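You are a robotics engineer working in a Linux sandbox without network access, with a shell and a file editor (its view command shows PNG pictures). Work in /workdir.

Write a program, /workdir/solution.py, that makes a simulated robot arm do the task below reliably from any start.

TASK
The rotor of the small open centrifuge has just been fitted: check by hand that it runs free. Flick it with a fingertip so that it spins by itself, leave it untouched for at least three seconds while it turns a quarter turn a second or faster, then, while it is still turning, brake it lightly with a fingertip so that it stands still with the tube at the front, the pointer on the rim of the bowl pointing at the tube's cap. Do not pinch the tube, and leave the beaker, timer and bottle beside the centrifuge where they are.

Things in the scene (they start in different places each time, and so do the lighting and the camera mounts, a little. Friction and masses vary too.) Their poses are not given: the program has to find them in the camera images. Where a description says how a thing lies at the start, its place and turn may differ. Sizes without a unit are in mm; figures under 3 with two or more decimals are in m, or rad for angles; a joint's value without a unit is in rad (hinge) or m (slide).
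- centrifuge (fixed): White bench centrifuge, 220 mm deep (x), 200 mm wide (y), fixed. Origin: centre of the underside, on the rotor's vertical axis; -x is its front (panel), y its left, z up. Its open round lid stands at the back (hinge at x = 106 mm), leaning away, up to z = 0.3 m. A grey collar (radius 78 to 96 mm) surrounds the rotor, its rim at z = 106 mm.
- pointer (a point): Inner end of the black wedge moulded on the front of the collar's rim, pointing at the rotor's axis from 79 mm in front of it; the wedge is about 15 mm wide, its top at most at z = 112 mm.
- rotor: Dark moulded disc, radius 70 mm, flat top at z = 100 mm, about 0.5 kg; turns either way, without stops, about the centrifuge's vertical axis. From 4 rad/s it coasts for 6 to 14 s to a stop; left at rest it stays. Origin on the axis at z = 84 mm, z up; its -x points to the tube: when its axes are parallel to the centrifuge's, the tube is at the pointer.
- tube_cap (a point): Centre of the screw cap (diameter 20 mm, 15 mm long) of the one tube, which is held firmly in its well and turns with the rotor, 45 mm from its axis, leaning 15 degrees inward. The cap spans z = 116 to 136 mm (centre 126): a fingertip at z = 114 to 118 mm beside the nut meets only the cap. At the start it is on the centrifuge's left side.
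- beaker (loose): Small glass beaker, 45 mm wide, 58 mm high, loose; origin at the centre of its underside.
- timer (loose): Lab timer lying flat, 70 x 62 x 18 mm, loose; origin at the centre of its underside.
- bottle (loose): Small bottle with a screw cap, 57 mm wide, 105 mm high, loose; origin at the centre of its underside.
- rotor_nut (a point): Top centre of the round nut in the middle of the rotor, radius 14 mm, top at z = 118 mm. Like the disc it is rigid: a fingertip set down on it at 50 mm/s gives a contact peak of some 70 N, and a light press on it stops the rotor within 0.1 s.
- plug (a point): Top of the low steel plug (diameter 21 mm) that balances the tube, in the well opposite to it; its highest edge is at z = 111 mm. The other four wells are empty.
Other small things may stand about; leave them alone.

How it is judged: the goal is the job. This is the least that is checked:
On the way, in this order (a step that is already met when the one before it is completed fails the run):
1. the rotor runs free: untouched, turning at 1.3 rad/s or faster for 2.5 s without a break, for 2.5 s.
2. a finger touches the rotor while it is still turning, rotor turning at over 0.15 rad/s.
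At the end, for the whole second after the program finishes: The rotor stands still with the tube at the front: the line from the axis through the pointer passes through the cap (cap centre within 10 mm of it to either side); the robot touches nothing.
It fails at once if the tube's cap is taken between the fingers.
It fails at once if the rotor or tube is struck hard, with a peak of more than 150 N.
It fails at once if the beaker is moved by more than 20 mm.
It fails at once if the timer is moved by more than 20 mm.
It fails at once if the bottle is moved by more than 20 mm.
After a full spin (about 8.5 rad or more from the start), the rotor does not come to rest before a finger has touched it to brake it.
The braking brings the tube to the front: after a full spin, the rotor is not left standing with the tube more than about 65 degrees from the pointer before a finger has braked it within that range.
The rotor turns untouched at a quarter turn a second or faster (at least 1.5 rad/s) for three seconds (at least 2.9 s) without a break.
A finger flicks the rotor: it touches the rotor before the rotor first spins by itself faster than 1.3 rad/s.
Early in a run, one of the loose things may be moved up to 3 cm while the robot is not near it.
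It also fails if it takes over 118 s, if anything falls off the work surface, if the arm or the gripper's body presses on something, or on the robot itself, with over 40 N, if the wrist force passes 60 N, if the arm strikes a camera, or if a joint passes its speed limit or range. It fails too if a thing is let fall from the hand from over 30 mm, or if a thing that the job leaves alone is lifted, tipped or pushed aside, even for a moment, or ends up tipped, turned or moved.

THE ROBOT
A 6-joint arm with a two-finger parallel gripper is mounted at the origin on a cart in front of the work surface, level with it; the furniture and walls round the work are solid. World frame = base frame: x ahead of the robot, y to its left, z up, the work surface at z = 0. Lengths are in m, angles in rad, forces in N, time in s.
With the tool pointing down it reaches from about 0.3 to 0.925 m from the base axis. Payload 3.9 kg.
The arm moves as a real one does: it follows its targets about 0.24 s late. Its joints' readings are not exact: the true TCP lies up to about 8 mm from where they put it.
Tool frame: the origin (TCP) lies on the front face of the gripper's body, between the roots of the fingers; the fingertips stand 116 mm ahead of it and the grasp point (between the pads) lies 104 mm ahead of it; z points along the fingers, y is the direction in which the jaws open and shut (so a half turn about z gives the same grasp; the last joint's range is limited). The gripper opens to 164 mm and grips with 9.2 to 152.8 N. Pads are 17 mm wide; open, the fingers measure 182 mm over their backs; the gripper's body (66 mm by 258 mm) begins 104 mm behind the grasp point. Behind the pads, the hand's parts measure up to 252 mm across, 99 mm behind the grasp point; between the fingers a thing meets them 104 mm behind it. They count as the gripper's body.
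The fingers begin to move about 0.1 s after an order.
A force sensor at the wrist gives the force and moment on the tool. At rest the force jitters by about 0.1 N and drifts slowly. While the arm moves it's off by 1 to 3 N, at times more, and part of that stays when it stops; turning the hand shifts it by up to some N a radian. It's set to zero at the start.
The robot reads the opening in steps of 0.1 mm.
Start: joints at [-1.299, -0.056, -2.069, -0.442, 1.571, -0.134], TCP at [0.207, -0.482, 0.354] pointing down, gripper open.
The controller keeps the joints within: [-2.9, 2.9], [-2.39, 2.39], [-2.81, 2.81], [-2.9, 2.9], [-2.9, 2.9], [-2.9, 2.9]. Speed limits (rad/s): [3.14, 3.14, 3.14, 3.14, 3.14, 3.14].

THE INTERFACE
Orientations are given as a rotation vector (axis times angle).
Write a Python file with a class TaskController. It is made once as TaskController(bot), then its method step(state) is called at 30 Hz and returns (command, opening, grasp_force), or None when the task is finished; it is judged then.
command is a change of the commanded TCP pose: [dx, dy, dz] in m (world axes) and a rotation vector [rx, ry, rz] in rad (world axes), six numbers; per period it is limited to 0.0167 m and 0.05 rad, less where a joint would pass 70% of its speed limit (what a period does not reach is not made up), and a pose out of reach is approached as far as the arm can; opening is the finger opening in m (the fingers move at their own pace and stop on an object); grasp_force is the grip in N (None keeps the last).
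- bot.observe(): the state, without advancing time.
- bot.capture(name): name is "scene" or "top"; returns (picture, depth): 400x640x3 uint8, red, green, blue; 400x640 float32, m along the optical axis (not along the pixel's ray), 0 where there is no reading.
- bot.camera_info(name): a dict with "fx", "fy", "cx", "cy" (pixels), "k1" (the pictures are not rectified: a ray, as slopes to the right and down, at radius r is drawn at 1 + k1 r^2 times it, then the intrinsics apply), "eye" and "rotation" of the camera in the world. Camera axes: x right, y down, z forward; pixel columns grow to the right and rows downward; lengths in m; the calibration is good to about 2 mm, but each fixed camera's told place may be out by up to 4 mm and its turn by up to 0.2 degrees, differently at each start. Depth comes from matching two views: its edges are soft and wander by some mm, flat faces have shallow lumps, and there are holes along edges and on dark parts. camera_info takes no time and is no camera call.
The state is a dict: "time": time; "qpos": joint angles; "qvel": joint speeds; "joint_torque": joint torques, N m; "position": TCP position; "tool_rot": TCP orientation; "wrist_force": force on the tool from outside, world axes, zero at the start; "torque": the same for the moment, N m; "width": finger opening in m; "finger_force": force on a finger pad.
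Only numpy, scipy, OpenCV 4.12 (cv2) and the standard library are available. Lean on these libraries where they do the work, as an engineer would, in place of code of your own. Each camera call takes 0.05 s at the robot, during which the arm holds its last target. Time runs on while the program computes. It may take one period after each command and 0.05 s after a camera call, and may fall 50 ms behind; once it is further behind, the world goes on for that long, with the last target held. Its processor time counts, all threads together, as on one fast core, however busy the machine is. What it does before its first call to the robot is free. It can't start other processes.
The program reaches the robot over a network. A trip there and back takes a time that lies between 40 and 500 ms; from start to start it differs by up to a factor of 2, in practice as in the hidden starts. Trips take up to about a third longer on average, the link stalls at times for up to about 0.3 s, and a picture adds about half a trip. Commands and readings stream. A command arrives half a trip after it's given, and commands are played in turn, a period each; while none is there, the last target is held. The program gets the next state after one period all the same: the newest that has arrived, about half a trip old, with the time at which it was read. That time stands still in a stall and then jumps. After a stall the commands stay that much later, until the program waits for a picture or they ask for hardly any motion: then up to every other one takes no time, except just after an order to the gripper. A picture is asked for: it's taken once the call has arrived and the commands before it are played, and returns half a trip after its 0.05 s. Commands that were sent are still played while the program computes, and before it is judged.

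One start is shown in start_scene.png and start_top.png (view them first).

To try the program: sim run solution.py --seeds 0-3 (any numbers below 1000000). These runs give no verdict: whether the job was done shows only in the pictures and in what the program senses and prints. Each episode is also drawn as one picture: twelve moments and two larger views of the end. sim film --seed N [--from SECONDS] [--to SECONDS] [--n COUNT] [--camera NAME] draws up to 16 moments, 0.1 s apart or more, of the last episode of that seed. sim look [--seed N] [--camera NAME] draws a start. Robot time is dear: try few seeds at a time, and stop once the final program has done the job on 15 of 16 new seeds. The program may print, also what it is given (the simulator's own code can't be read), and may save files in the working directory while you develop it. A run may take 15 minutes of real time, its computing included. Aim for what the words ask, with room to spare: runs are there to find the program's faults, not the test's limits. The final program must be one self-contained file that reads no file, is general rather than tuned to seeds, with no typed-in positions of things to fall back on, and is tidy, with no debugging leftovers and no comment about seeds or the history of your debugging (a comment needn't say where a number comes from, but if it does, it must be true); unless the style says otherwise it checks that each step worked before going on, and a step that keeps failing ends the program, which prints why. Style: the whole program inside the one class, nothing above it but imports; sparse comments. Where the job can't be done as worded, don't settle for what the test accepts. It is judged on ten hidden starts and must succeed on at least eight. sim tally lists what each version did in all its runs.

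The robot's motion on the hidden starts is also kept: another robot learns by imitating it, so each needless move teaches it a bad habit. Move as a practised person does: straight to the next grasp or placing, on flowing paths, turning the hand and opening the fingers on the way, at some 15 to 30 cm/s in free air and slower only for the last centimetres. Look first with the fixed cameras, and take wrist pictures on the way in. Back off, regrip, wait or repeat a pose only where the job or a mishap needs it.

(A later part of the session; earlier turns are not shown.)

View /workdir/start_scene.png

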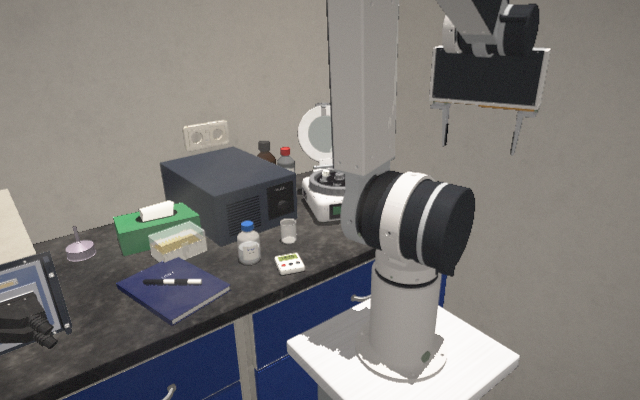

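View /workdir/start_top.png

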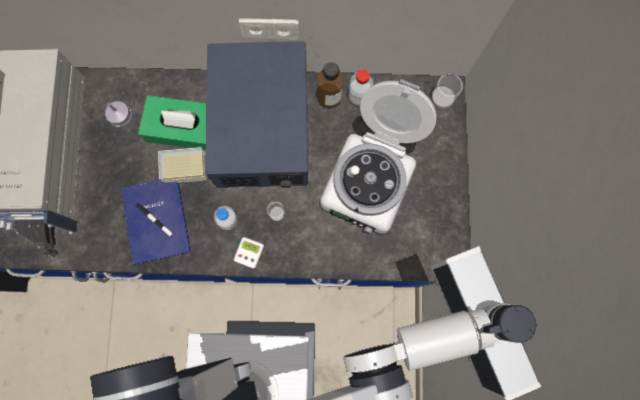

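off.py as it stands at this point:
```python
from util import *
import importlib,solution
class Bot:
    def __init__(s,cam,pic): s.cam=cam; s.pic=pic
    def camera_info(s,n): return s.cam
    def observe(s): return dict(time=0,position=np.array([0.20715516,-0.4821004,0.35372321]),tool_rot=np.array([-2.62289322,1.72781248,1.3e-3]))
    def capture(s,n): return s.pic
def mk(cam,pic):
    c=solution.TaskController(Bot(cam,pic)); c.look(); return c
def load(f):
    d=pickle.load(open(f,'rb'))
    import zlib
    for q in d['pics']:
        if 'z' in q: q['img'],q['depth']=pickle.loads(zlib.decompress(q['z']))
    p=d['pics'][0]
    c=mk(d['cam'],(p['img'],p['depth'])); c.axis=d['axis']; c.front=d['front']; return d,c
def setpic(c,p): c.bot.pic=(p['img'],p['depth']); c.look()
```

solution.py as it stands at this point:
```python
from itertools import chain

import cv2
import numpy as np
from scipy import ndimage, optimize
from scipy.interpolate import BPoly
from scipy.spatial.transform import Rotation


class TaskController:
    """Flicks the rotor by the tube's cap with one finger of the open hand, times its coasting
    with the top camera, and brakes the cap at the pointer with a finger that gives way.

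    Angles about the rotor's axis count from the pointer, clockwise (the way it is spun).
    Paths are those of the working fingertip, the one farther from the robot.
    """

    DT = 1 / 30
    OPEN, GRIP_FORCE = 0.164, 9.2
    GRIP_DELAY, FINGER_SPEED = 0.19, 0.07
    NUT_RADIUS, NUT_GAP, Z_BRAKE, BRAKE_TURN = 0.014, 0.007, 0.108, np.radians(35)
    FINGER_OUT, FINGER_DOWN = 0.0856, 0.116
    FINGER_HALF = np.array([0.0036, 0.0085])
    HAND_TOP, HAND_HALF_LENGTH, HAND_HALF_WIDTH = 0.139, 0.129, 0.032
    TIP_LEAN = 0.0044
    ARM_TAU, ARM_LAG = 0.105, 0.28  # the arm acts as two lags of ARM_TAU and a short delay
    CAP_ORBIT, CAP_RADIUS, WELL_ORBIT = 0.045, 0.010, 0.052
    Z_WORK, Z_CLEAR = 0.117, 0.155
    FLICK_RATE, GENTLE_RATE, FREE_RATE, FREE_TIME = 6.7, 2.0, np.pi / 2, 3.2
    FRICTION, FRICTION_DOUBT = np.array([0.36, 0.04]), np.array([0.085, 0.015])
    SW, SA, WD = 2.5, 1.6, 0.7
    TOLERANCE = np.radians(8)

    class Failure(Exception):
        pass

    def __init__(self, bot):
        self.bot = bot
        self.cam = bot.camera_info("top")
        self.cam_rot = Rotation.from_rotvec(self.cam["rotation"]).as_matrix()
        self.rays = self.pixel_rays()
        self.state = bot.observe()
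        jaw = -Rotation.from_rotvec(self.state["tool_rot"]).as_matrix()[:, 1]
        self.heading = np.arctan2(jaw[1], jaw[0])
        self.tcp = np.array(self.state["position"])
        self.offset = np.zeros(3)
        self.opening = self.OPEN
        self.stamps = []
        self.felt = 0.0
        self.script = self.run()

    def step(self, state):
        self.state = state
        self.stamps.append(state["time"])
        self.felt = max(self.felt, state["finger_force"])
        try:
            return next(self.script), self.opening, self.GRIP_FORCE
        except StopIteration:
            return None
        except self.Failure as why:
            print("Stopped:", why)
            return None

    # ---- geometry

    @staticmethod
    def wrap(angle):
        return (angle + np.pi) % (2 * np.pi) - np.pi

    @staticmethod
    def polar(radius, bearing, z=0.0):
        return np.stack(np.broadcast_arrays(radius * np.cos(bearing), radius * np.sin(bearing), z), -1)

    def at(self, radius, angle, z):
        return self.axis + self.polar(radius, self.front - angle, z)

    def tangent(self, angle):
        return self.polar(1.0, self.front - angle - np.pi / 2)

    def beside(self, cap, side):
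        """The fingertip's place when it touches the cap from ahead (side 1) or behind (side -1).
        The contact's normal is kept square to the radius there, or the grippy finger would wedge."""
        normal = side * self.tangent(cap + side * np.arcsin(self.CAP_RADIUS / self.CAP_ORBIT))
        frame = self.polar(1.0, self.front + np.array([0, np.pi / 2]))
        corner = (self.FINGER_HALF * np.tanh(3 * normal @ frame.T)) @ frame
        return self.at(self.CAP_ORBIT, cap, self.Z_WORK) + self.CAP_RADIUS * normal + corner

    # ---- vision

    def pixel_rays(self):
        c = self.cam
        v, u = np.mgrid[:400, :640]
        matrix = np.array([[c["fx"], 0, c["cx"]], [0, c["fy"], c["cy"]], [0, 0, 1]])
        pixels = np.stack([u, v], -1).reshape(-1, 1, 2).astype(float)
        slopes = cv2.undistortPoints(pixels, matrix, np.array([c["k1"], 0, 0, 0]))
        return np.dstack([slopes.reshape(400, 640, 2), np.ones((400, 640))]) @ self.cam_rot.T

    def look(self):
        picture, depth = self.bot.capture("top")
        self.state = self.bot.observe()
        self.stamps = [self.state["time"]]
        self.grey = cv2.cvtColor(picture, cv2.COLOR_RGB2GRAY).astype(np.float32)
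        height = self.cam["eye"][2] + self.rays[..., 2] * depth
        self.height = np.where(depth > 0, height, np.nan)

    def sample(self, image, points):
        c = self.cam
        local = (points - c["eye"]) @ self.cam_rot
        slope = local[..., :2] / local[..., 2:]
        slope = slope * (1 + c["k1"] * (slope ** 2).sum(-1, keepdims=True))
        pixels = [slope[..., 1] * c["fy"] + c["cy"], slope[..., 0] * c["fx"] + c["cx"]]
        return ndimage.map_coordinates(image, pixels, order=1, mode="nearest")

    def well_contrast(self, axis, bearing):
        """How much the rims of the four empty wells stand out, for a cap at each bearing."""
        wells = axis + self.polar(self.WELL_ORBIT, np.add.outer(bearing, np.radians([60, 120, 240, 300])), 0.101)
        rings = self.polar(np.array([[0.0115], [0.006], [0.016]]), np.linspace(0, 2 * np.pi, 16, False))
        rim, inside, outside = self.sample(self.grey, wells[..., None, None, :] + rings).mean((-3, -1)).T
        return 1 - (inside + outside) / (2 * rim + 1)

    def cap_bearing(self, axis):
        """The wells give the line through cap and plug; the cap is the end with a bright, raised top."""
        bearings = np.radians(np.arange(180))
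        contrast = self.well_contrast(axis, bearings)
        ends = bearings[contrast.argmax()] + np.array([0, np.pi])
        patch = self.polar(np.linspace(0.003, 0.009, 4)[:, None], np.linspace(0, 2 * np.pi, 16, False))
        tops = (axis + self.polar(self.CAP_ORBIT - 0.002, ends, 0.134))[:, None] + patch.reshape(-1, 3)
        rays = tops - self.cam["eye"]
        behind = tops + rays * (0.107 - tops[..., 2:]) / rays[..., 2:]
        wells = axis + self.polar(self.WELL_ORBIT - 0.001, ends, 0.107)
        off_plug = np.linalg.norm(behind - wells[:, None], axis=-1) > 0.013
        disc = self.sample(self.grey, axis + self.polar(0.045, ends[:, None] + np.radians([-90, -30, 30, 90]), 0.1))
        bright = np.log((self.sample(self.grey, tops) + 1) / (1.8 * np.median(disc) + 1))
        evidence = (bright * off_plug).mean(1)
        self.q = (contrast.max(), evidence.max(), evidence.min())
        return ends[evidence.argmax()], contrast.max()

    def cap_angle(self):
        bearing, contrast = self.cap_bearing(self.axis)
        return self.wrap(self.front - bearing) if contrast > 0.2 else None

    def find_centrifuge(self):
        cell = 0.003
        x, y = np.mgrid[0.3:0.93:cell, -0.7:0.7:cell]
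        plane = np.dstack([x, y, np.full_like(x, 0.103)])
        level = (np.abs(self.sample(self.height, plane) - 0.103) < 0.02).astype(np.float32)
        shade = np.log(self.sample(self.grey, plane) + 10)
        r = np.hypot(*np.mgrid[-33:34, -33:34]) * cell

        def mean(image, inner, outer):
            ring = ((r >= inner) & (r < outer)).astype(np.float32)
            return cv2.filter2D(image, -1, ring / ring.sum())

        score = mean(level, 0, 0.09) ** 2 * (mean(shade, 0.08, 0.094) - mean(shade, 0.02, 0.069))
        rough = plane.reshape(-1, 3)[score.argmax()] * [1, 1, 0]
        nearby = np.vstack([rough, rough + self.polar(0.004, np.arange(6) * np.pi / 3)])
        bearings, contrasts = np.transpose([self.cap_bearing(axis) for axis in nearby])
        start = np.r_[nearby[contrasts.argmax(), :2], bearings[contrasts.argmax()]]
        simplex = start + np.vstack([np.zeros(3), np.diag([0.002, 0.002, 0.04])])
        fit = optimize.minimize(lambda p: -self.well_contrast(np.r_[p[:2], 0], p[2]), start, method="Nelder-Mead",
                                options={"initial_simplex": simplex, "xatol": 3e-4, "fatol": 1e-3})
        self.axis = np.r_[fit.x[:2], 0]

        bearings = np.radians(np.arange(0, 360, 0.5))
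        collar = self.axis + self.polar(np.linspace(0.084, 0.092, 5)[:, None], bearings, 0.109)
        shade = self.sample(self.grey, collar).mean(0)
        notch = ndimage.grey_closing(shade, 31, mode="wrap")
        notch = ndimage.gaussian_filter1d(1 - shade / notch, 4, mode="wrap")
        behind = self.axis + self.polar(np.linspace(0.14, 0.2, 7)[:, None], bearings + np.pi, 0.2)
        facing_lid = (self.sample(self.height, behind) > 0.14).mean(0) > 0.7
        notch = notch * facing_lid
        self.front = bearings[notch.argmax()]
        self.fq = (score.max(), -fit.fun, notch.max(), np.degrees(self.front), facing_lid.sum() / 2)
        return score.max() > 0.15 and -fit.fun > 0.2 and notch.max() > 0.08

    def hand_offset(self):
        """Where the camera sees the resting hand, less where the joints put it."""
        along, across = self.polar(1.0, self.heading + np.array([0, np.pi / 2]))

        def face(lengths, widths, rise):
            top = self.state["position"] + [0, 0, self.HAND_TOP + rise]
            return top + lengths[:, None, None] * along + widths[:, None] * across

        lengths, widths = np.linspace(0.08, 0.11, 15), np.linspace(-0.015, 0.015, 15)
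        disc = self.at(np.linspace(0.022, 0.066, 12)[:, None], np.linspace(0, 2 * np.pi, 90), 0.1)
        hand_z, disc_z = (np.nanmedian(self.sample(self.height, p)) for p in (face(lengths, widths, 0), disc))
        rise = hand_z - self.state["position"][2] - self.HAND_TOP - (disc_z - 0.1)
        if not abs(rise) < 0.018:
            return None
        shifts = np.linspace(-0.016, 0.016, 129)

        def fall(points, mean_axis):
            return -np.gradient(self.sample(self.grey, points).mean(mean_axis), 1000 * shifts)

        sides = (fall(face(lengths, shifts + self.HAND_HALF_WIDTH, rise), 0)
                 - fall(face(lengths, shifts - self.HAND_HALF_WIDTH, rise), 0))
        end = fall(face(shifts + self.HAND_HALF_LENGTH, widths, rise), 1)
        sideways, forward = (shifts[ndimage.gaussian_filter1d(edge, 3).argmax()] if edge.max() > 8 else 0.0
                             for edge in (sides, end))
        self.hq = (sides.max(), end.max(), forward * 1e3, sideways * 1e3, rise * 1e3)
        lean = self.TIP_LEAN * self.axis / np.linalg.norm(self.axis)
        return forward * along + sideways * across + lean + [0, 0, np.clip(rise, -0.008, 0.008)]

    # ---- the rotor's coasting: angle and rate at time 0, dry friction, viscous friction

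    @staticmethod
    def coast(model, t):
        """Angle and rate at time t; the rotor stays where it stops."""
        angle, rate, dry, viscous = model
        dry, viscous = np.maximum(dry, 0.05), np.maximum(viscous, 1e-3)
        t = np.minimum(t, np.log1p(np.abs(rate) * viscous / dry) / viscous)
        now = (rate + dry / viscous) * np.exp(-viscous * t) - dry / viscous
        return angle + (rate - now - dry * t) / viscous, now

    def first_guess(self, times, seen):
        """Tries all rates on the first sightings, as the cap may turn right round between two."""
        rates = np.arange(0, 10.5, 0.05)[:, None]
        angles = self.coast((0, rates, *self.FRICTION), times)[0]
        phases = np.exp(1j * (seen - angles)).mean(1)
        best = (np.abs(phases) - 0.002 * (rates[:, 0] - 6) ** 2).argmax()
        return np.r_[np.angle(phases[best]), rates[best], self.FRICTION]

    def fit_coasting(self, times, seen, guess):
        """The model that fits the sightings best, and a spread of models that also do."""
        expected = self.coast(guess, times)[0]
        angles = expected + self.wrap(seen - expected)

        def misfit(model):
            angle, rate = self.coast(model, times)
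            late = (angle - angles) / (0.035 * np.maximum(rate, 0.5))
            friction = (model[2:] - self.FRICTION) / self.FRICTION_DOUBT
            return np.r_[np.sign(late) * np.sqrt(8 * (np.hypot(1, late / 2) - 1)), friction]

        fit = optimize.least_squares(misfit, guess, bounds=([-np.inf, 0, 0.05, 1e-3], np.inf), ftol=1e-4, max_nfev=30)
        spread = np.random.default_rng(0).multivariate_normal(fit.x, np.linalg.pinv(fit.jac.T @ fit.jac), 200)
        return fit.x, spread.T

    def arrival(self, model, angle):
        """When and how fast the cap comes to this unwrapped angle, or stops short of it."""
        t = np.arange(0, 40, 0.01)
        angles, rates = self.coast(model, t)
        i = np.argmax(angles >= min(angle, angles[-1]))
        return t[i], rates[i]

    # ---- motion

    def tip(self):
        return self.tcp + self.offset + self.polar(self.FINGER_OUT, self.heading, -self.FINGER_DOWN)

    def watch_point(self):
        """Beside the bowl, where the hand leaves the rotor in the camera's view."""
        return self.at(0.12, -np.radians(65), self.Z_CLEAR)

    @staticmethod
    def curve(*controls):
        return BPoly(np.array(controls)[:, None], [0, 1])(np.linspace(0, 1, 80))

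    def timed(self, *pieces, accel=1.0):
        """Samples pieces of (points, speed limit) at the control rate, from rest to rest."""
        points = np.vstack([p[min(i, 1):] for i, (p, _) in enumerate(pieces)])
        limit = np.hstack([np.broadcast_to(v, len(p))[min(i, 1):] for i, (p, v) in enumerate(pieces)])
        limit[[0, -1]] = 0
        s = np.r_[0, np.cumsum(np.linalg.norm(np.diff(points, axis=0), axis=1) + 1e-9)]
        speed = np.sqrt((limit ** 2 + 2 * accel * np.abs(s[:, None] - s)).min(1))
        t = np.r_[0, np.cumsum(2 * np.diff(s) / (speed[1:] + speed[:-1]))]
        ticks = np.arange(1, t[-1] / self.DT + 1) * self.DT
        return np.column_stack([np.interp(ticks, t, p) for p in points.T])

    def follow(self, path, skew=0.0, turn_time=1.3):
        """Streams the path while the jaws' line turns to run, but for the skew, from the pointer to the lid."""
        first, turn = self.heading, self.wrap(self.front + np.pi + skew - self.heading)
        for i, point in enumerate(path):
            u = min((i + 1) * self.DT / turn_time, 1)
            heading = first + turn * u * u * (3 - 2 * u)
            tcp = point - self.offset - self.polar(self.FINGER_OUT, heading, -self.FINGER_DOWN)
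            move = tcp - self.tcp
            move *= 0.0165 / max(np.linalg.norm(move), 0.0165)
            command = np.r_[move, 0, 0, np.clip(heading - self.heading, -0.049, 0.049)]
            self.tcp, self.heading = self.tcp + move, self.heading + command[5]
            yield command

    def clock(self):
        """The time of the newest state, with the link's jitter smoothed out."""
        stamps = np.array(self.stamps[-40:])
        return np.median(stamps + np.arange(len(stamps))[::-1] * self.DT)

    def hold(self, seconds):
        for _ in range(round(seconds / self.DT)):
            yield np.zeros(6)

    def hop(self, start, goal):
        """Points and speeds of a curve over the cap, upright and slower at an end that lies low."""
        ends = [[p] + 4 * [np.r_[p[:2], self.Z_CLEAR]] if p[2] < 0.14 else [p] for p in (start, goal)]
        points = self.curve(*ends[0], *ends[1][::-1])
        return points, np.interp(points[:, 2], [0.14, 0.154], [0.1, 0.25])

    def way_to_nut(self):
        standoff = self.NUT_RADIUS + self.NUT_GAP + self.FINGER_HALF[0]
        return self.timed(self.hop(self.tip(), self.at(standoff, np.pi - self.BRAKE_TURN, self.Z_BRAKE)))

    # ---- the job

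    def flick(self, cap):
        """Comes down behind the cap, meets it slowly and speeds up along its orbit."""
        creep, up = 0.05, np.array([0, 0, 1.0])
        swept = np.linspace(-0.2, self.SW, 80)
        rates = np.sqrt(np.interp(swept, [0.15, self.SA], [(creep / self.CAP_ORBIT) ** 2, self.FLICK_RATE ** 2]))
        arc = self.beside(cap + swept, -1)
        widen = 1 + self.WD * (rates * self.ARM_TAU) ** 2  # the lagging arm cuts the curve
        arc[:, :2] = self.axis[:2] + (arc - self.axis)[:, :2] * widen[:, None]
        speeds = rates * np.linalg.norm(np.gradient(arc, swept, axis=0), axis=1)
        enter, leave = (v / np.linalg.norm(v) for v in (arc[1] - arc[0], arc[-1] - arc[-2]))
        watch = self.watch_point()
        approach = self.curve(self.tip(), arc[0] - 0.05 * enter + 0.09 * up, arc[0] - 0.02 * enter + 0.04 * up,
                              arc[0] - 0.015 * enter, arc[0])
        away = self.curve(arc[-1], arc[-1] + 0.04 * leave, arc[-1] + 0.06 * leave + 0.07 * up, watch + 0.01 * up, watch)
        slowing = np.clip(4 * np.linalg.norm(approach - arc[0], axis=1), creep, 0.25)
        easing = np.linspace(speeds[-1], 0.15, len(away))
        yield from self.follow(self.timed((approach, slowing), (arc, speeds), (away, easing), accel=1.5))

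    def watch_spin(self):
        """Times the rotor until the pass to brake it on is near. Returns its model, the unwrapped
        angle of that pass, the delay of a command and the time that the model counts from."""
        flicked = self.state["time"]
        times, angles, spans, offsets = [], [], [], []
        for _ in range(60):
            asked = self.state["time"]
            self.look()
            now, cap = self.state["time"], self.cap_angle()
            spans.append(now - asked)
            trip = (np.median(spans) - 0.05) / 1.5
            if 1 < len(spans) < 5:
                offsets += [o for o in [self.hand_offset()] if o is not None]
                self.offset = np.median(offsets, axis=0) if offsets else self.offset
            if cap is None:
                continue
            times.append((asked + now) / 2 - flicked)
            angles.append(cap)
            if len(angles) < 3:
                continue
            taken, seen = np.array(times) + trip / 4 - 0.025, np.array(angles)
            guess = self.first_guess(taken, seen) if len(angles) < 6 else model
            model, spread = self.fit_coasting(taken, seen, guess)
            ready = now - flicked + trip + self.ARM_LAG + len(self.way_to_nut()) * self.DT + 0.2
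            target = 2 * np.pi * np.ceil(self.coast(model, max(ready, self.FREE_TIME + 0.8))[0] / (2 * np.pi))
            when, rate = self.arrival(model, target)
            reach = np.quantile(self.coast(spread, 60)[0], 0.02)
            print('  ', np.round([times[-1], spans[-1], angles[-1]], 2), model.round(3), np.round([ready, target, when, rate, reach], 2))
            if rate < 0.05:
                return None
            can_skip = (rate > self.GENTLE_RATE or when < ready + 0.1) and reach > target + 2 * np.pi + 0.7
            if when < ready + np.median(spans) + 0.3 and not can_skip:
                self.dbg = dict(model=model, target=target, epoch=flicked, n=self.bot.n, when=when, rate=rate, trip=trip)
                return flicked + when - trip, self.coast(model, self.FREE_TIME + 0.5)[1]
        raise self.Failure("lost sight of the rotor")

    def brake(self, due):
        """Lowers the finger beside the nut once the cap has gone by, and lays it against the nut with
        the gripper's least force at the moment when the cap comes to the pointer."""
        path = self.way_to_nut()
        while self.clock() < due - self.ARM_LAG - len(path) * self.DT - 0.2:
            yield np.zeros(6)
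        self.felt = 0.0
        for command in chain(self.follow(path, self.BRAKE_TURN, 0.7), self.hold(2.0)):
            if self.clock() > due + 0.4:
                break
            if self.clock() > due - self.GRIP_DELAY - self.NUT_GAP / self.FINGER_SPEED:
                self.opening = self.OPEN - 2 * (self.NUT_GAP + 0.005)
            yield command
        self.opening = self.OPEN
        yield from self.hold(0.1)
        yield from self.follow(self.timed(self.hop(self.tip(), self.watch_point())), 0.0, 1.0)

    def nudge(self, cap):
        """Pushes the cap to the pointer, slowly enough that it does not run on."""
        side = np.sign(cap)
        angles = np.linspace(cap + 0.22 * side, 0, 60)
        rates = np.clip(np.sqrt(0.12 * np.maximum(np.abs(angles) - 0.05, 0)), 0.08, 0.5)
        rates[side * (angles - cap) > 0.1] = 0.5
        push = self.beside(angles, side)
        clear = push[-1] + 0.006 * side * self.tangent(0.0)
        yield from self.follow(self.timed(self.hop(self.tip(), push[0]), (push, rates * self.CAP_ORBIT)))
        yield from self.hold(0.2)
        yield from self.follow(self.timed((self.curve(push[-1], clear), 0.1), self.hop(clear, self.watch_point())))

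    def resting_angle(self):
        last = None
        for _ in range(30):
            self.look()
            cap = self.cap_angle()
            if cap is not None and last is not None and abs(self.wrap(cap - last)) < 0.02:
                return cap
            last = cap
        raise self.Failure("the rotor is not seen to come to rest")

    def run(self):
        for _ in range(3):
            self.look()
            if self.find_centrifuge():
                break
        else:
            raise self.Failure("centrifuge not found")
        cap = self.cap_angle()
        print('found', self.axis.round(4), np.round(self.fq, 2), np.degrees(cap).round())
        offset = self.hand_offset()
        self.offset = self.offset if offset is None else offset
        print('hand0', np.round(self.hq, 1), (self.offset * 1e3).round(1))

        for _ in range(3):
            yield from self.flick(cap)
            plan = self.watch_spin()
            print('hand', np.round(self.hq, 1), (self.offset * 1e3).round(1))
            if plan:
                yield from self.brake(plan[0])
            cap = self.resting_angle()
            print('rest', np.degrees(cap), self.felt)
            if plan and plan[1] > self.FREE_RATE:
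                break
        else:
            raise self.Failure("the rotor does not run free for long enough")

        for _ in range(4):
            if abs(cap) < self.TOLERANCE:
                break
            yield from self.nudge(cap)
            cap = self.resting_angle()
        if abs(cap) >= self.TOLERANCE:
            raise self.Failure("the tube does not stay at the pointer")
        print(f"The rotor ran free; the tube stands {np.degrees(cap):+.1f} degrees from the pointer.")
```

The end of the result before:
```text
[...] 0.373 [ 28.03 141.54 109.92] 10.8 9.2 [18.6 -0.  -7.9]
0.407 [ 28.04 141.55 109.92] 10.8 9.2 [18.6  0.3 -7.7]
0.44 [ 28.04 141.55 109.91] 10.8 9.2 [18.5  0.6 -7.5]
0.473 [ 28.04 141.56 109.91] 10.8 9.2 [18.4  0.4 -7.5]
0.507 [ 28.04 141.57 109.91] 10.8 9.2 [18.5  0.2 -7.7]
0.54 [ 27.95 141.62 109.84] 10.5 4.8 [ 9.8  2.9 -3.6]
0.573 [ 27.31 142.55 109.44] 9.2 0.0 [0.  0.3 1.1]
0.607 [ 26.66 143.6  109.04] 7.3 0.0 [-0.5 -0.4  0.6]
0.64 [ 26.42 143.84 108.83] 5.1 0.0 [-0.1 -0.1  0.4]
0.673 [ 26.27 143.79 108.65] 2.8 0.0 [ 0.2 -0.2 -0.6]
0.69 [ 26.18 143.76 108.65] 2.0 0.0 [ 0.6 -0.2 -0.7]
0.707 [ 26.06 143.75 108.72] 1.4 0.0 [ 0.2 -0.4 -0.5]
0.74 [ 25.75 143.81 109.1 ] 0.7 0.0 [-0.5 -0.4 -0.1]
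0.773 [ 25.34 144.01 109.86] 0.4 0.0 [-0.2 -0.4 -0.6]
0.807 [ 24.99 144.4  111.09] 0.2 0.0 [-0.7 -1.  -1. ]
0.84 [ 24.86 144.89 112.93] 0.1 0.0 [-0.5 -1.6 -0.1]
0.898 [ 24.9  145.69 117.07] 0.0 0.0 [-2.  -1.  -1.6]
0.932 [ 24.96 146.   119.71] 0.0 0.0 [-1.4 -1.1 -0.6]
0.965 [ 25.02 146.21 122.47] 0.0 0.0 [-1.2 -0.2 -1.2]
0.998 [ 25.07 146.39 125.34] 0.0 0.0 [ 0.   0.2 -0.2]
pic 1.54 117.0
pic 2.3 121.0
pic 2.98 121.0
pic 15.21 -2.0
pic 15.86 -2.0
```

```bash
cd /workdir; python3 - <<'E'
import pickle,glob,numpy as np
from scipy import ndimage
np.set_printoptions(suppress=True,precision=2,linewidth=220)
tot=0;ev=[];sp=[]
for f in glob.glob('logs/*'):
    d=pickle.load(open(f,'rb'));t=np.array([l['st']['time'] for l in d['log']]);ns=sorted(set([q['n'] for q in d['pics']]+[len(t)]))
    for a,b in zip(ns,ns[1:]):
        x=t[a+1:b]-np.arange(b-a-1)/30
        if len(x)<30: continue
        r=np.median(x)-x;tot+=len(x)/30
        lab,n=ndimage.label(r>.1);ev+=[r[lab==i+1].max() for i in range(n)]
    s=np.array([q['t1']-q['t0'] for q,p in zip(d['pics'][1:],d['pics']) if q['n']==p['n']])
    if len(s)>3: sp+=list(s/np.median(s))
print(tot,np.sort(ev));print(np.quantile(sp,[0,.05,.25,.5,.75,.9,.95,.99,1]),len(sp))
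E
python3 - <<'E'
s=open('/workdir/solution.py').read()
def rep(a,b):
    global s
    assert s.count(a)==1,a
    s=s.replace(a,b)
a=s.index("    def watch_spin");b=s.index("    def nudge")
s=s[:a]+'''    def watch_spin(self):
        """Times the coasting rotor until the pass to brake it on is near. Returns the state time at
        which to send the brake and the rate after the free run, or None if the rotor has stopped."""
        flicked = self.state["time"]
        way = len(self.way_to_nut()) * self.DT
        times, angles, spans, offsets = [], [], [], []
        for _ in range(60):
            asked = self.state["time"]
            self.look()
            now, cap = self.state["time"], self.cap_angle()
            spans.append(now - asked)
            if 1 < len(spans) < 6 and (offset := self.hand_offset()) is not None:
                offsets.append(offset)
                self.offset = np.median(offsets, axis=0)
            if cap is None:
                continue
            times.append((asked + now) / 2 - flicked)
            angles.append(cap)
            if len(angles) < 3:
                continue
            trip = (np.median(spans) - 0.05) / 1.5
            taken, seen = np.array(times) + trip / 4 - 0.025, np.array(angles)
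            guess = self.first_guess(taken, seen) if len(angles) < 6 else model
            model, spread = self.fit_coasting(taken, seen, guess)

            ready = max(now - flicked + trip + self.ARM_LAG + way - 0.1, self.FREE_TIME + 0.5)
            earliest, rate = self.coast(model, ready)
            target = 2 * np.pi * np.ceil((earliest - 0.5) / (2 * np.pi))
            when, rate = self.arrival(model, target)
            if self.coast(model, ready)[1] < 0.1:
                return None
            time_to_look = when > ready + np.median(spans) + 0.4
            skip = self.better_to_wait(spread, target, max(when, ready), rate)
            self.trace(np.round([times[-1], spans[-1]], 2), model.round(3), np.round([ready, target, when, rate], 2), self.rk)
            if not time_to_look and not skip:
                self.dbg = dict(model=model, target=target, epoch=flicked, n=self.bot.n, when=max(when, ready), rate=rate, trip=trip)
                return flicked + max(when, ready) - trip, self.coast(model, self.FREE_TIME + 0.5)[1]
        raise self.Failure("lost sight of the rotor")

    def trace(self, *a):
        print('  ', *a)

    def better_to_wait(self, spread, target, when, rate):
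        """Weighs a poor stop on this pass against the rotor not coming round again."""
        error = self.coast(spread, when + np.linspace(-0.15, 0.3, 10)[:, None])[0] - target
        if rate < self.GENTLE_RATE and error.std() < 0.3:
            return False
        miss = np.mean(np.abs(error) > self.MISS)
        short = np.mean(self.coast(spread, 60)[0] < target + 2 * np.pi + self.MG)
        self.rk = np.round([miss, short], 2)
        return short < self.K * miss + 0.02

    MISS, MG, K, rk = 1.0, 0.0, 0.7, 0

    def brake(self, due):
        """Lowers the finger beside the nut and, by closing the hand a little, lays it against the nut
        as the cap comes to the pointer. Lets go slowly, or the arm's spring would kick the rotor."""
        path = self.way_to_nut()
        while self.clock() < due - self.ARM_LAG - len(path) * self.DT - 0.2:
            yield np.zeros(6)
        self.felt = 0.0
        pressed = self.NUT_GAP + self.NUT_PRESS
        for command in chain(self.follow(path, self.BRAKE_TURN, 0.7), self.hold(2.0)):
            if self.clock() > due + 0.15:
                break
            if self.clock() > due - self.GRIP_DELAY - self.NUT_GAP / self.FINGER_SPEED:
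                self.opening = self.OPEN - 2 * pressed
            yield command
        for travel in np.linspace(pressed, self.NUT_GAP - 0.001, 32):
            self.opening = self.OPEN - 2 * travel
            yield np.zeros(6)
        self.opening = self.OPEN
        yield from self.hold(0.1)
        yield from self.follow(self.timed(self.hop(self.tip(), self.watch_point())), 0.0, 1.0)

'''+s[b:]
rep("    NUT_RADIUS,","    NUT_PRESS = 0.003\n    NUT_RADIUS,")
rep('''        """When and how fast the cap comes to this unwrapped angle, or stops short of it."""''','''        """When and how fast the cap comes to this unwrapped angle, or is about to stop short of it."""''')
rep("i = np.argmax(angles >= min(angle, angles[-1]))","i = np.argmax((angles >= angle) | (rates < 0.35))")
open('/workdir/solution.py','w').write(s)
E
cat > mc.py <<'E'
import os;os.environ['OMP_NUM_THREADS']='1';os.environ['OPENBLAS_NUM_THREADS']='1'
import numpy as np,solution,sys
from multiprocessing import Pool
class B:n=0
class C(solution.TaskController):
    def __init__(s,r,w0):
        s.r=r;s.bot=B;s.T=r.uniform(.28,.5);k=np.clip(np.exp(r.normal(0,.19)),.68,1.52)
        s.m=np.array([r.uniform(0,6.28),w0+r.uniform(-1,1),.37*k*np.exp(r.normal(0,.05)),.04*k*np.exp(r.normal(0,.3))]);s.state=dict(time=0);s.real=s.T/2;s.first=True
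    def half(s): return s.T/2*s.r.uniform(.75,1.25)+(s.r.uniform(.05,.3) if s.r.random()<.025 else 0)
    def look(s):
        tp=s.real+s.half()+.05*s.first;s.first=False;s.a=s.wrap(s.coast(s.m,tp)[0]+s.r.normal(0,.008));s.real=tp+.05+s.half()+s.half();s.state=dict(time=s.real-s.half());s.real+=.02
    def cap_angle(s): return s.a
    def hand_offset(s): return None
    def way_to_nut(s): return [0]*35
    def trace(s,*a): pass
def one(a):
    i,w0,kw=a;r=np.random.default_rng(i);c=C(r,w0);c.__dict__.update(kw);p=c.watch_spin()
    if p is None: return 999,0,0
    t=p[0]+c.T/2+c.half();th,w=c.coast(c.m,t)
    return (np.degrees(c.wrap(th)) if w>.15 else 999),w,t
if __name__=='__main__':
  with Pool(4) as P:
    for w0,kw in eval(sys.argv[1]):
        o=np.array(P.map(one,[(i,w0,kw) for i in range(600)]));e=abs(o[:,0])
        print(w0,kw,'stopped %.3f >62 %.3f >9 %.2f >12 %.2f med %.1f'%((e==999).mean(),((e>62)&(e<999)).mean(),(e>9).mean(),(e>12).mean(),np.median(e)),'rate',np.quantile(o[:,1],[.1,.5,.9]).round(1),'t',np.quantile(o[:,2],[.1,.5,.9]).round(1))
E
time python3 mc.py "[(5.5,{}),(6.3,{}),(7,{}),(7.7,{}),(6.3,dict(K=.3)),(6.3,dict(K=1.5)),(7,dict(MG=-.5)),(7,dict(MG=.5))]"
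```

```text
273.03333333333336 [0.1  0.1  0.1  0.1  0.1  0.1  0.1  0.1  0.1  0.1  0.1  0.1  0.1  0.1  0.1  0.1  0.11 0.11 0.11 0.11 0.11 0.11 0.11 0.11 0.11 0.11 0.11 0.11 0.12 0.12 0.12 0.12 0.13 0.14 0.14 0.14 0.14 0.14 0.15 0.15 0.16 0.16 0.17
 0.17 0.17 0.17 0.18 0.21 0.22]
[0.8  0.84 0.95 1.   1.07 1.17 1.21 1.27 1.28] 58
5.5 {} stopped 0.010 >62 0.157 >9 0.80 >12 0.74 med 24.7 rate [1.3 2.3 3. ] t [4.4 6.  8.7]
6.3 {} stopped 0.002 >62 0.155 >9 0.77 >12 0.70 med 23.7 rate [1.2 2.2 2.9] t [ 5.3  7.5 11. ]
7 {} stopped 0.003 >62 0.110 >9 0.73 >12 0.65 med 20.2 rate [1.1 2.2 2.8] t [ 6.4  8.6 12.4]
7.7 {} stopped 0.002 >62 0.105 >9 0.73 >12 0.64 med 18.3 rate [1.3 2.2 2.8] t [ 7.1  9.7 13.7]
6.3 {'K': 0.3} stopped 0.002 >62 0.182 >9 0.81 >12 0.74 med 27.1 rate [1.6 2.6 3.3] t [ 4.8  6.5 10.3]
6.3 {'K': 1.5} stopped 0.005 >62 0.125 >9 0.74 >12 0.67 med 21.5 rate [0.7 2.  2.6] t [ 5.8  8.1 11.4]
7 {'MG': -0.5} stopped 0.005 >62 0.095 >9 0.72 >12 0.64 med 18.7 rate [0.9 2.1 2.7] t [ 6.6  9.  12.9]
7 {'MG': 0.5} stopped 0.003 >62 0.120 >9 0.75 >12 0.67 med 21.1 rate [1.3 2.3 2.9] t [ 6.3  8.4 11.8]

real	0m35.737s
user	2m9.880s
sys	0m0.278s
```

```bash
cd /workdir; python3 - <<'E'
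import pickle,glob,numpy as np
from scipy.spatial.transform import Rotation as R
np.set_printoptions(suppress=True,precision=3,linewidth=220)
for f in ['logs/222721_0.pkl','logs/224971_0.pkl','logs/226751_1.pkl']:
    d=pickle.load(open(f,'rb'))
    def hd(st):
        j=-R.from_rotvec(st['tool_rot']).as_matrix()[:,1];return np.arctan2(j[1],j[0])
    P=d['pics'][1:12]
    print('heading err mrad',np.array([hd(q['st'])-d['log'][q['n']-1]['h'] for q in P])*1e3)
    print('q6',np.array([q['st']['qpos'][5]-P[2]['st']['qpos'][5] for q in P])*1e3)
    print('z',np.array([q['st']['position'][2]-d['log'][q['n']-1]['tcp'][2] for q in P])*1e3)
    L=d['log'];print(np.array([[l['st']['time'],(l['h']-L[0]['h'])*1e3,(l['st']['qpos'][5]-L[0]['st']['qpos'][5])*1e3,(l['st']['qpos'][0]-L[0]['st']['qpos'][0])*1e3] for l in L[1:20]]).T)
E
cat > exp.py <<'E'

_S=TaskController
class TaskController(_S):
    def run(self):
        self.look(); self.find_centrifuge(); cap=self.cap_angle(); self.offset=self.hand_offset()
        yield from self.flick(cap)
        self.look()
        for k in range(18):
            self.heading+=.005
            yield np.array([0,0,0,0,0,.005])
            self.look()
        for d in (.005,.005,.005,.01,.002):
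            self.heading+=d
            yield np.array([0,0,0,0,0,d])
            yield from self.hold(1.2)
E
cat solution.py exp.py hook.py > dev.py; sim run dev.py --seeds 8-9
```

```text
heading err mrad [-0.223  0.045 -0.003  0.001  0.004  0.005  0.008  0.01   0.004 -0.008  0.012]
q6 [10.953  0.042  0.    -0.003 -0.004 -0.005 -0.005 -0.008 -0.004 -0.    -0.009]
z [2.037 0.496 0.48  0.476 0.478 0.481 0.478 0.48  0.476 0.479 0.481]
[[   0.917    0.95     0.983    1.017    1.075    1.108    1.142    1.175    1.242    1.275    1.308    1.342    1.358    1.367    1.4      1.433    1.467    1.5      1.583]
 [  -5.166  -13.569  -25.037  -39.401  -56.49   -76.134  -98.162 -122.404 -148.691 -176.851 -206.714 -238.109 -270.868 -304.819 -339.791 -375.616 -412.121 -449.138 -486.495]
 [  -0.002   -0.006   -0.      -0.003   -0.005   -0.001    0.006   -0.001    0.002    0.003    0.004   -0.001   -0.001    0.002   -0.001    0.576    2.9      6.811   25.341]
 [  -0.003    0.01     0.001    0.002   -0.       0.001    0.002   -0.002    0.001    0.009    0.001   -0.001   -0.003    0.002    0.011    0.329    1.176    2.523    8.223]]
heading err mrad [ 0.104  0.008  0.001 -0.003 -0.001  0.004  0.005  0.007  0.004 -0.001  0.003]
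q6 [3.968 0.053 0.    0.011 0.011 0.007 0.007 0.    0.004 0.008 0.003]
z [0.926 0.463 0.453 0.451 0.444 0.451 0.448 0.451 0.452 0.447 0.453]
[[   0.983    1.017    1.05     1.075    1.075    1.075    1.092    1.125    1.158    1.192    1.225    1.3      1.333    1.367    1.383    1.417    1.45     1.483    1.517]
 [  -2.637   -6.925  -12.778  -20.109  -28.831  -38.857  -50.1    -62.472  -75.888  -90.26  -105.502 -121.525 -138.245 -155.572 -173.422 -191.705 -210.337 -229.229 -248.296]
 [  -0.003   -0.002   -0.004   -0.006   -0.006   -0.006   -0.005   -0.007   -0.003   -0.006   -0.013   -0.012   -0.01    -0.006   -0.002    0.678    2.612    5.46     9.35 ]
 [  -0.002   -0.007   -0.005    0.001    0.001    0.001   -0.007   -0.004    0.003    0.003   -0.004   -0.003   -0.01    -0.009    0.02     0.375    1.128    2.265    3.754]]
heading err mrad [ 0.293 -0.009 -0.006 -0.001  5.563  0.055 -0.007 -0.216  0.1  ]
q6 [ 8.605  0.05   0.    -0.009  9.871  4.959  4.924 16.769  5.065]
z [2.029 0.492 0.486 0.479 0.526 0.477 0.482 0.955 0.609]
[[   0.725    0.758    0.792    0.817    0.85     0.883    0.917    0.95     0.983    0.983    0.983    0.992    1.025    1.058    1.092    1.125    1.233    1.267    1.275]
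 [  -5.776  -15.151  -27.919  -43.876  -62.814  -84.529 -108.815 -135.466 -164.277 -195.041 -227.553 -261.609 -297.    -333.523 -370.972 -409.14  -447.823 -486.814 -525.908]
 [  -0.003    0.002    0.006    0.001   -0.       0.001   -0.003   -0.003   -0.003   -0.003   -0.003   -0.003    0.001   -0.005   -0.007    0.002    4.097    9.081   10.681]
 [  -0.009    0.001   -0.006   -0.001    0.005   -0.      -0.001   -0.005   -0.003   -0.003   -0.003   -0.006    0.      -0.004   -0.005   -0.       2.04     4.201    4.881]]
seed 8: ran (22.92 s, 0.35 s of it while the program computed)
  peaks (forces smoothed over 0.04 s; joint_speed as a share of its limit): {'wrist_N': 3.27, 'joint_speed': 0.38}
  printed:
    logs/199458_0.pkl
seed 9: ran (21.08 s, 0.32 s of it while the program computed)
  peaks (forces smoothed over 0.04 s; joint_speed as a share of its limit): {'wrist_N': 3.87, 'joint_speed': 0.39}
  printed:
    logs/196877_0.pkl
seed 8 drawn, picture: /workdir/pics/film_20_8.png
seed 9 drawn, picture: /workdir/pics/film_20_9.png
2 run
```

```bash
cd /workdir; cat > an10.py <<'E'
from off import *
from scipy import optimize
np.set_printoptions(suppress=True,precision=3,linewidth=220)
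def hd(st):
    j=-R.from_rotvec(st['tool_rot']).as_matrix()[:,1];return np.arctan2(j[1],j[0])
for f in ['logs/199458_0.pkl','logs/196877_0.pkl']:
    d,c=load(f);L=d['log'];n=d['pics'][-1]['n']
    for k in (0,1,3,4):
        S=L[n+37*k:n+37*k+37];dl=S[0]['h']-L[n+37*k-1]['h'];t=np.array([l['st']['time'] for l in S]);g=np.array([(l['h']-hd(l['st']))/dl for l in S])
        m=(g<.98)
        def res(x):
            s=np.maximum(t-x[0],0);return (x[1]*np.exp(-s/x[1])-x[2]*np.exp(-s/x[2]))/(x[1]-x[2])-g
        r=optimize.least_squares(res,[t[np.argmax(m)]-.03,.13,.08]);print(dl,r.x-[t[0],0,0],r.fun.std(),g[m][:16])
    P=d['pics'][2:];g=np.array([(L[q['n']-1]['h']-hd(q['st']))/.005 for q in P]);t0=np.array([q['t0'] for q in P]);t1=np.array([q['t1'] for q in P]);A=[]
    for q in P: setpic(c,q);A.append(c.cap_angle())
    A=np.array(A);s=np.linspace(0,1.5,1500);x=r.x;G=(x[1]*np.exp(-s/x[1])-x[2]*np.exp(-s/x[2]))/(x[1]-x[2]);el=np.interp(-g,-G,s)
    print('span',t1-t0,'\ng',g,'\nel',el)
    for nm,T in(('mid',(t0+t1)/2),('j6',t1-el)):
        T=T-T[0]+1;m=c.first_guess(T[:4],A[:4])
        for k in range(4,len(T)+1): m,_=c.fit_coasting(T[:k],A[:k],m)
        th=c.coast(m,T)[0];U=th+c.wrap(A-th);w=np.maximum(c.coast(m,T)[1],1)
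        r2=optimize.least_squares(lambda m:(c.coast(m,T)[0]-U)/w,m,loss='soft_l1',f_scale=.005);print(nm,r2.x,r2.fun)
E
python3 an10.py
```

```text
0.0050000000000000044 [0.957 0.137 0.062] 0.21818359831091078 [0.953 0.829 0.556 0.456 0.369 0.349 0.279 0.222 0.176 0.137 0.131 0.1   0.082 0.062 0.038 0.032]
0.0050000000000000044 [0.347 0.131 0.073] 0.001704530735219027 [0.952 0.689 0.577 0.473 0.363 0.291 0.232 0.185 0.153 0.121 0.094 0.074 0.055 0.041 0.034 0.024]
0.009999999999999995 [0.406 0.134 0.07 ] 0.0019813767002749686 [0.932 0.812 0.748 0.748 0.659 0.548 0.45  0.364 0.194 0.155 0.129 0.102 0.079 0.061 0.048 0.043]
0.0020000000000000018 [0.373 0.129 0.073] 0.0037041686017866195 [0.906 0.783 0.689 0.631 0.631 0.631 0.631 0.631 0.631 0.142 0.142 0.142 0.112 0.083 0.071 0.034]
span [0.55  0.533 0.542 0.542 0.492 0.592 0.575 0.583 0.542 0.492 0.5   0.633 0.567 0.567 0.558 0.475 0.608 0.583] 
g [0.441 0.371 0.529 0.458 0.482 0.408 0.431 0.369 0.331 0.432 0.482 0.177 0.428 0.369 0.388 0.458 0.389 0.387] 
el [0.187 0.213 0.158 0.181 0.172 0.199 0.19  0.214 0.23  0.19  0.172 0.319 0.191 0.214 0.206 0.181 0.206 0.207]
mid [-1.728  6.063  0.319  0.033] [-0.001  0.008 -0.025  0.001  0.014 -0.011 -0.014  0.003  0.024  0.02  -0.002 -0.117 -0.019  0.004  0.001  0.022 -0.021  0.001]
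j6 [-1.723  6.059  0.332  0.03 ] [-0.    -0.026  0.001  0.005  0.003  0.002  0.001  0.    -0.014 -0.001  0.001 -0.192  0.001  0.002  0.001  0.005 -0.002 -0.001]
0.0050000000000000044 [0.833 0.139 0.061] 0.25566372922829494 [0.874 0.743 0.649 0.591 0.487 0.394 0.281 0.226 0.18  0.134 0.105 0.082 0.064 0.053 0.043 0.033]
0.0050000000000000044 [0.358 0.138 0.066] 0.0021929613259691005 [0.956 0.846 0.719 0.603 0.603 0.603 0.525 0.429 0.344 0.222 0.175 0.139 0.104 0.079 0.062 0.045]
0.009999999999999995 [0.374 0.136 0.069] 0.0018258677594737247 [0.933 0.814 0.659 0.55  0.451 0.365 0.365 0.293 0.234 0.187 0.115 0.091 0.071 0.052 0.04  0.032]
0.0020000000000000018 [0.325 0.137 0.067] 0.0048896213722582575 [0.934 0.848 0.724 0.613 0.472 0.389 0.314 0.248 0.225 0.173 0.136 0.108 0.075 0.057 0.044 0.032]
span [0.467 0.483 0.45  0.425 0.433 0.475 0.525 0.542 0.425 0.467 0.525 0.483 0.45  0.417 0.542 0.433 0.442 0.492] 
g [0.368 0.484 0.467 0.49  0.517 0.489 0.394 0.413 0.539 0.619 0.379 0.435 0.464 0.678 0.322 0.56  0.543 0.485] 
el [0.215 0.172 0.178 0.17  0.161 0.171 0.205 0.197 0.154 0.13  0.211 0.189 0.179 0.114 0.236 0.148 0.153 0.172]
mid [-2.649  5.901  0.309  0.028] [-0.001 -0.008  0.015  0.021 -0.001 -0.045  0.005 -0.008  0.01  -0.034  0.017 -0.009  0.025 -0.026 -0.003  0.005  0.007 -0.004]
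j6 [-2.785  5.86   0.325  0.023] [-0.032  0.009  0.006  0.005 -0.006 -0.04  -0.001  0.001  0.002  0.002  0.001 -0.024  0.003  0.    -0.036  0.004  0.004 -0.003]
```

```bash
cd /workdir; python3 - <<'E'
s=open('/workdir/solution.py').read()
def rep(a,b):
    global s
    assert s.count(a)==1,a
    s=s.replace(a,b)
rep("    ARM_TAU, ARM_LAG = 0.105, 0.28  # the arm acts as two lags of ARM_TAU and a short delay","    ARM_TAUS, ARM_LAG = np.array([0.135, 0.069]), 0.22")
rep("(rates * self.ARM_TAU) ** 2","(rates * self.ARM_TAUS.mean()) ** 2")
rep('''        jaw = -Rotation.from_rotvec(self.state["tool_rot"]).as_matrix()[:, 1]
        self.heading = np.arctan2(jaw[1], jaw[0])
''','''        self.heading = self.read_heading()
        self.last_turn = (0.0, 0.0)
''')
rep('''    def at(self''','''    def read_heading(self):
        jaw = -Rotation.from_rotvec(self.state["tool_rot"]).as_matrix()[:, 1]
        return np.arctan2(jaw[1], jaw[0])

    def at(self''')
rep('''    def sample(self''','''    def timed_look(self, turn):
        """Takes a picture behind a slight turn of the wrist. How far the wrist has followed dates
        the picture far better than the link's delays do. Returns that time and the command's delay."""
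        def still_to_go(t):
            slow, fast = self.ARM_TAUS
            return (slow * np.exp(-t / slow) - fast * np.exp(-t / fast)) / (slow - fast)

        sent = self.state["time"]
        self.heading += turn
        yield np.r_[np.zeros(5), turn]
        self.look()
        now, (began, size) = self.state["time"], self.last_turn
        behind = self.wrap(self.heading - self.read_heading()) - size * still_to_go(now - began)
        ages = np.linspace(0.7, 0, 141)
        began = now - np.interp(behind / turn, still_to_go(ages), ages)
        self.last_turn = (began, turn)
        return began, began - sent

    def sample(self''')
a=s.index("        def misfit");b=s.index("        fit = optimize.least_squares")
s=s[:a]+'''        doubt = np.hypot(np.where(times == times[0], 0.02, self.SG), 0.012 / np.maximum(self.coast(guess, times)[1], 0.3))

        def misfit(model):
            angle, rate = self.coast(model, times)
            late = (angles - angle) / (doubt * np.maximum(rate, 0.3))
            late = late / (1 + (np.maximum(late, 0) / self.HB) ** 2) ** 0.25  # the link can only delay a picture
            return np.r_[late, (model[2:] - self.FRICTION) / self.FRICTION_DOUBT]

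'''+s[b:]
rep("multivariate_normal(fit.x, np.linalg.pinv(fit.jac.T @ fit.jac), 200)","multivariate_normal(fit.x, self.INF * np.linalg.pinv(fit.jac.T @ fit.jac), 200)")
a=s.index("    def watch_spin");b=s.index("    def trace")
s=s[:a]+'''    def watch_spin(self):
        """Times the coasting rotor until the pass to brake it on is near. Returns the state time at
        which to send the brake and the rate after the free run, or None if the rotor has stopped."""
        flicked = self.state["time"]
        way = len(self.way_to_nut()) * self.DT
        times, angles, delays, offsets = [], [], [], []
        for count in range(70):
            taken, delay = yield from self.timed_look(0.003 if count else 0.012)
            now, cap = self.state["time"] - flicked, self.cap_angle()
            delays.append(delay)
            if 0 < count < 5 and (offset := self.hand_offset()) is not None:
                offsets.append(offset)
                self.offset = np.median(offsets, axis=0)
            if cap is not None:
                times.append(taken - flicked)
                angles.append(cap)
            if len(angles) < 3:
                continue
            sightings = np.array(times), np.array(angles)
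            guess = self.first_guess(*sightings) if len(angles) < 6 else model
            model, spread = self.fit_coasting(*sightings, guess)

            delay = np.median(delays[1:])
            ready = max(now + delay + self.ARM_LAG + way - 0.05, self.FREE_TIME + 0.5)
            earliest, rate = self.coast(model, ready)
            if rate < 0.1:
                return None
            target = 2 * np.pi * np.ceil((earliest - 0.5) / (2 * np.pi))
            when, rate = self.arrival(model, target)
            when = max(when, ready)
            time_to_look = when > ready + now / (count + 1) + 0.35
            if not time_to_look and not self.better_to_wait(spread, target, when, rate):
                self.trace(model.round(3), np.round([ready, target, when, rate, delay], 2), self.rk, ((self.wrap(self.coast(model, sightings[0])[0] - sightings[1])) / np.maximum(self.coast(model, sightings[0])[1], .3) * 1e3).round())
                self.dbg = dict(model=model, target=target, epoch=flicked, n=self.bot.n, when=when, rate=rate, trip=delay)
                return flicked + when - delay, self.coast(model, self.FREE_TIME + 0.5)[1]
        raise self.Failure("lost sight of the rotor")

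'''+s[b:]
rep("MISS, MG, K, rk = 1.0, 0.0, 0.7, 0","MISS, MG, K, rk, SG, HB, INF = 1.0, 0.0, 0.7, 0, 0.006, 0.7, 1.5")
rep("plan = self.watch_spin()","plan = yield from self.watch_spin()")
rep("GRIP_DELAY, FINGER_SPEED = 0.19","GRIP_DELAY, FINGER_SPEED = 0.19")
rep('''        bearings = np.radians(np.arange(180))
        contrast = self.well_contrast(axis, bearings)
''','''        bearings = np.radians(np.arange(0, 180, 2))
        bearings = bearings[self.well_contrast(axis, bearings).argmax()] + np.radians(np.linspace(-2, 2, 17))
        contrast = self.well_contrast(axis, bearings)
''')
open('/workdir/solution.py','w').write(s)
s=open('mc.py').read()
a=s.index("    def look");b=s.index("    def cap_angle")
s=s[:a]+'''    def timed_look(s,turn):
        r=s.r;sent=s.state['time'];on=s.real+s.half()+.05*s.first;u=r.random()
        tp=on+r.normal(0,.02 if s.first else .003)+(r.uniform(.01,.045) if u<.2 else r.uniform(.05,.3) if u<.225 else 0);s.first=False
        s.a=s.wrap(s.coast(s.m,tp)[0]+r.normal(0,.008));s.real=tp+.083+s.half()+s.half();s.state=dict(time=s.real-s.half());s.real+=.02
        return on,on-sent
        yield
'''+s[b:]
s=s.replace("p=c.watch_spin()","\n    try: next(c.watch_spin())\n    except StopIteration as e: p=e.value").replace("t=p[0]+c.T/2+c.half()","t=p[0]+c.T/2+c.half()+.02")
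open('mc.py','w').write(s)
E
time python3 mc.py "[(5.5,{}),(6.3,{}),(7,{}),(6.3,dict(K=1.5)),(6.3,dict(MG=-.5)),(6.3,dict(HB=.3)),(6.3,dict(HB=1.5)),(6.3,dict(INF=1)),(6.3,dict(INF=3)),(6.3,dict(GENTLE_RATE=1.5))]"
```

```text
5.5 {} stopped 0.002 >62 0.060 >9 0.59 >12 0.50 med 12.0 rate [1.3 2.3 2.9] t [4.4 6.  9.3]
6.3 {} stopped 0.002 >62 0.043 >9 0.47 >12 0.39 med 8.4 rate [1.4 2.2 2.8] t [ 5.3  7.3 11.2]
7 {} stopped 0.003 >62 0.030 >9 0.36 >12 0.28 med 6.3 rate [1.4 2.2 2.7] t [ 6.2  8.8 12.4]
6.3 {'K': 1.5} stopped 0.002 >62 0.033 >9 0.41 >12 0.33 med 6.7 rate [1.3 2.  2.6] t [ 5.6  8.  11.4]
6.3 {'MG': -0.5} stopped 0.002 >62 0.035 >9 0.44 >12 0.35 med 7.6 rate [1.3 2.  2.7] t [ 5.4  7.8 11.6]
6.3 {'HB': 0.3} stopped 0.003 >62 0.058 >9 0.49 >12 0.41 med 8.8 rate [1.4 2.2 2.8] t [ 5.3  7.3 11.2]
6.3 {'HB': 1.5} stopped 0.002 >62 0.045 >9 0.49 >12 0.38 med 8.8 rate [1.4 2.2 2.8] t [ 5.1  7.4 11.2]
6.3 {'INF': 1} stopped 0.002 >62 0.042 >9 0.46 >12 0.37 med 8.0 rate [1.3 2.1 2.7] t [ 5.4  7.6 11.5]
6.3 {'INF': 3} stopped 0.002 >62 0.042 >9 0.49 >12 0.41 med 8.8 rate [1.6 2.3 2.9] t [ 5.1  7.2 10.6]
6.3 {'GENTLE_RATE': 1.5} stopped 0.002 >62 0.043 >9 0.47 >12 0.39 med 8.4 rate [1.4 2.2 2.8] t [ 5.3  7.3 11.2]

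real	0m45.716s
user	2m45.859s
sys	0m0.574s
```

```bash
cd /workdir; sed -i 's/self.K \* miss + 0.02/self.K * miss + self.FL/; s/(count + 1) + 0.35/(count + 1) + self.SL/; s/^    MISS, MG/    FL, SL = 0.02, 0.35\n    MISS, MG/' solution.py
sed -i 's/range(600)/range(1000)/' mc.py
time python3 mc.py "[(6.3,dict(K=3,MG=-.5)),(6.3,dict(K=3,MG=-.5,FL=.08)),(6.3,dict(K=3,MG=-.5,FL=.08,SL=.1)),(6.3,dict(K=3,MG=0,FL=.15,SL=.1)),(6.3,dict(K=1.5,MG=-.5,FL=.04,SL=.1)),(7,dict(K=3,MG=-.5,FL=.08,SL=.1)),(7,dict(K=3,MG=-.5,FL=.08,SL=-.1)),(7.5,dict(K=3,MG=-.5,FL=.08,SL=.1)),(7,dict(K=3,MG=0,FL=.1,SL=.1)),(5.5,dict(K=3,MG=-.5,FL=.08,SL=.1))]"
```

```text
6.3 {'K': 3, 'MG': -0.5} stopped 0.001 >62 0.041 >9 0.38 >12 0.28 med 6.2 rate [0.9 1.8 2.4] t [ 6.2  8.7 11.9]
6.3 {'K': 3, 'MG': -0.5, 'FL': 0.08} stopped 0.001 >62 0.042 >9 0.37 >12 0.27 med 6.0 rate [0.7 1.7 2.3] t [ 6.2  8.8 12.2]
6.3 {'K': 3, 'MG': -0.5, 'FL': 0.08, 'SL': 0.1} stopped 0.001 >62 0.042 >9 0.35 >12 0.26 med 5.3 rate [0.6 1.7 2.3] t [ 6.3  8.8 12.2]
6.3 {'K': 3, 'MG': 0, 'FL': 0.15, 'SL': 0.1} stopped 0.001 >62 0.042 >9 0.36 >12 0.26 med 5.4 rate [0.7 1.7 2.4] t [ 6.2  8.8 12.2]
6.3 {'K': 1.5, 'MG': -0.5, 'FL': 0.04, 'SL': 0.1} stopped 0.001 >62 0.038 >9 0.38 >12 0.27 med 5.6 rate [1.  1.8 2.4] t [ 5.9  8.6 11.9]
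7 {'K': 3, 'MG': -0.5, 'FL': 0.08, 'SL': 0.1} stopped 0.003 >62 0.020 >9 0.27 >12 0.19 med 5.1 rate [0.8 1.7 2.3] t [ 7.   9.8 13.8]
7 {'K': 3, 'MG': -0.5, 'FL': 0.08, 'SL': -0.1} stopped 0.003 >62 0.028 >9 0.29 >12 0.21 med 5.2 rate [0.7 1.7 2.3] t [ 7.1  9.9 14. ]
7.5 {'K': 3, 'MG': -0.5, 'FL': 0.08, 'SL': 0.1} stopped 0.010 >62 0.011 >9 0.26 >12 0.18 med 4.5 rate [1.  1.8 2.4] t [ 7.4 10.3 14.5]
7 {'K': 3, 'MG': 0, 'FL': 0.1, 'SL': 0.1} stopped 0.003 >62 0.017 >9 0.28 >12 0.20 med 5.3 rate [1.  1.8 2.4] t [ 6.9  9.6 13.4]
5.5 {'K': 3, 'MG': -0.5, 'FL': 0.08, 'SL': 0.1} stopped 0.003 >62 0.068 >9 0.43 >12 0.34 med 7.1 rate [0.4 1.6 2.3] t [ 5.4  7.7 10.7]

real	1m41.003s
user	6m8.472s
sys	0m0.229s
```

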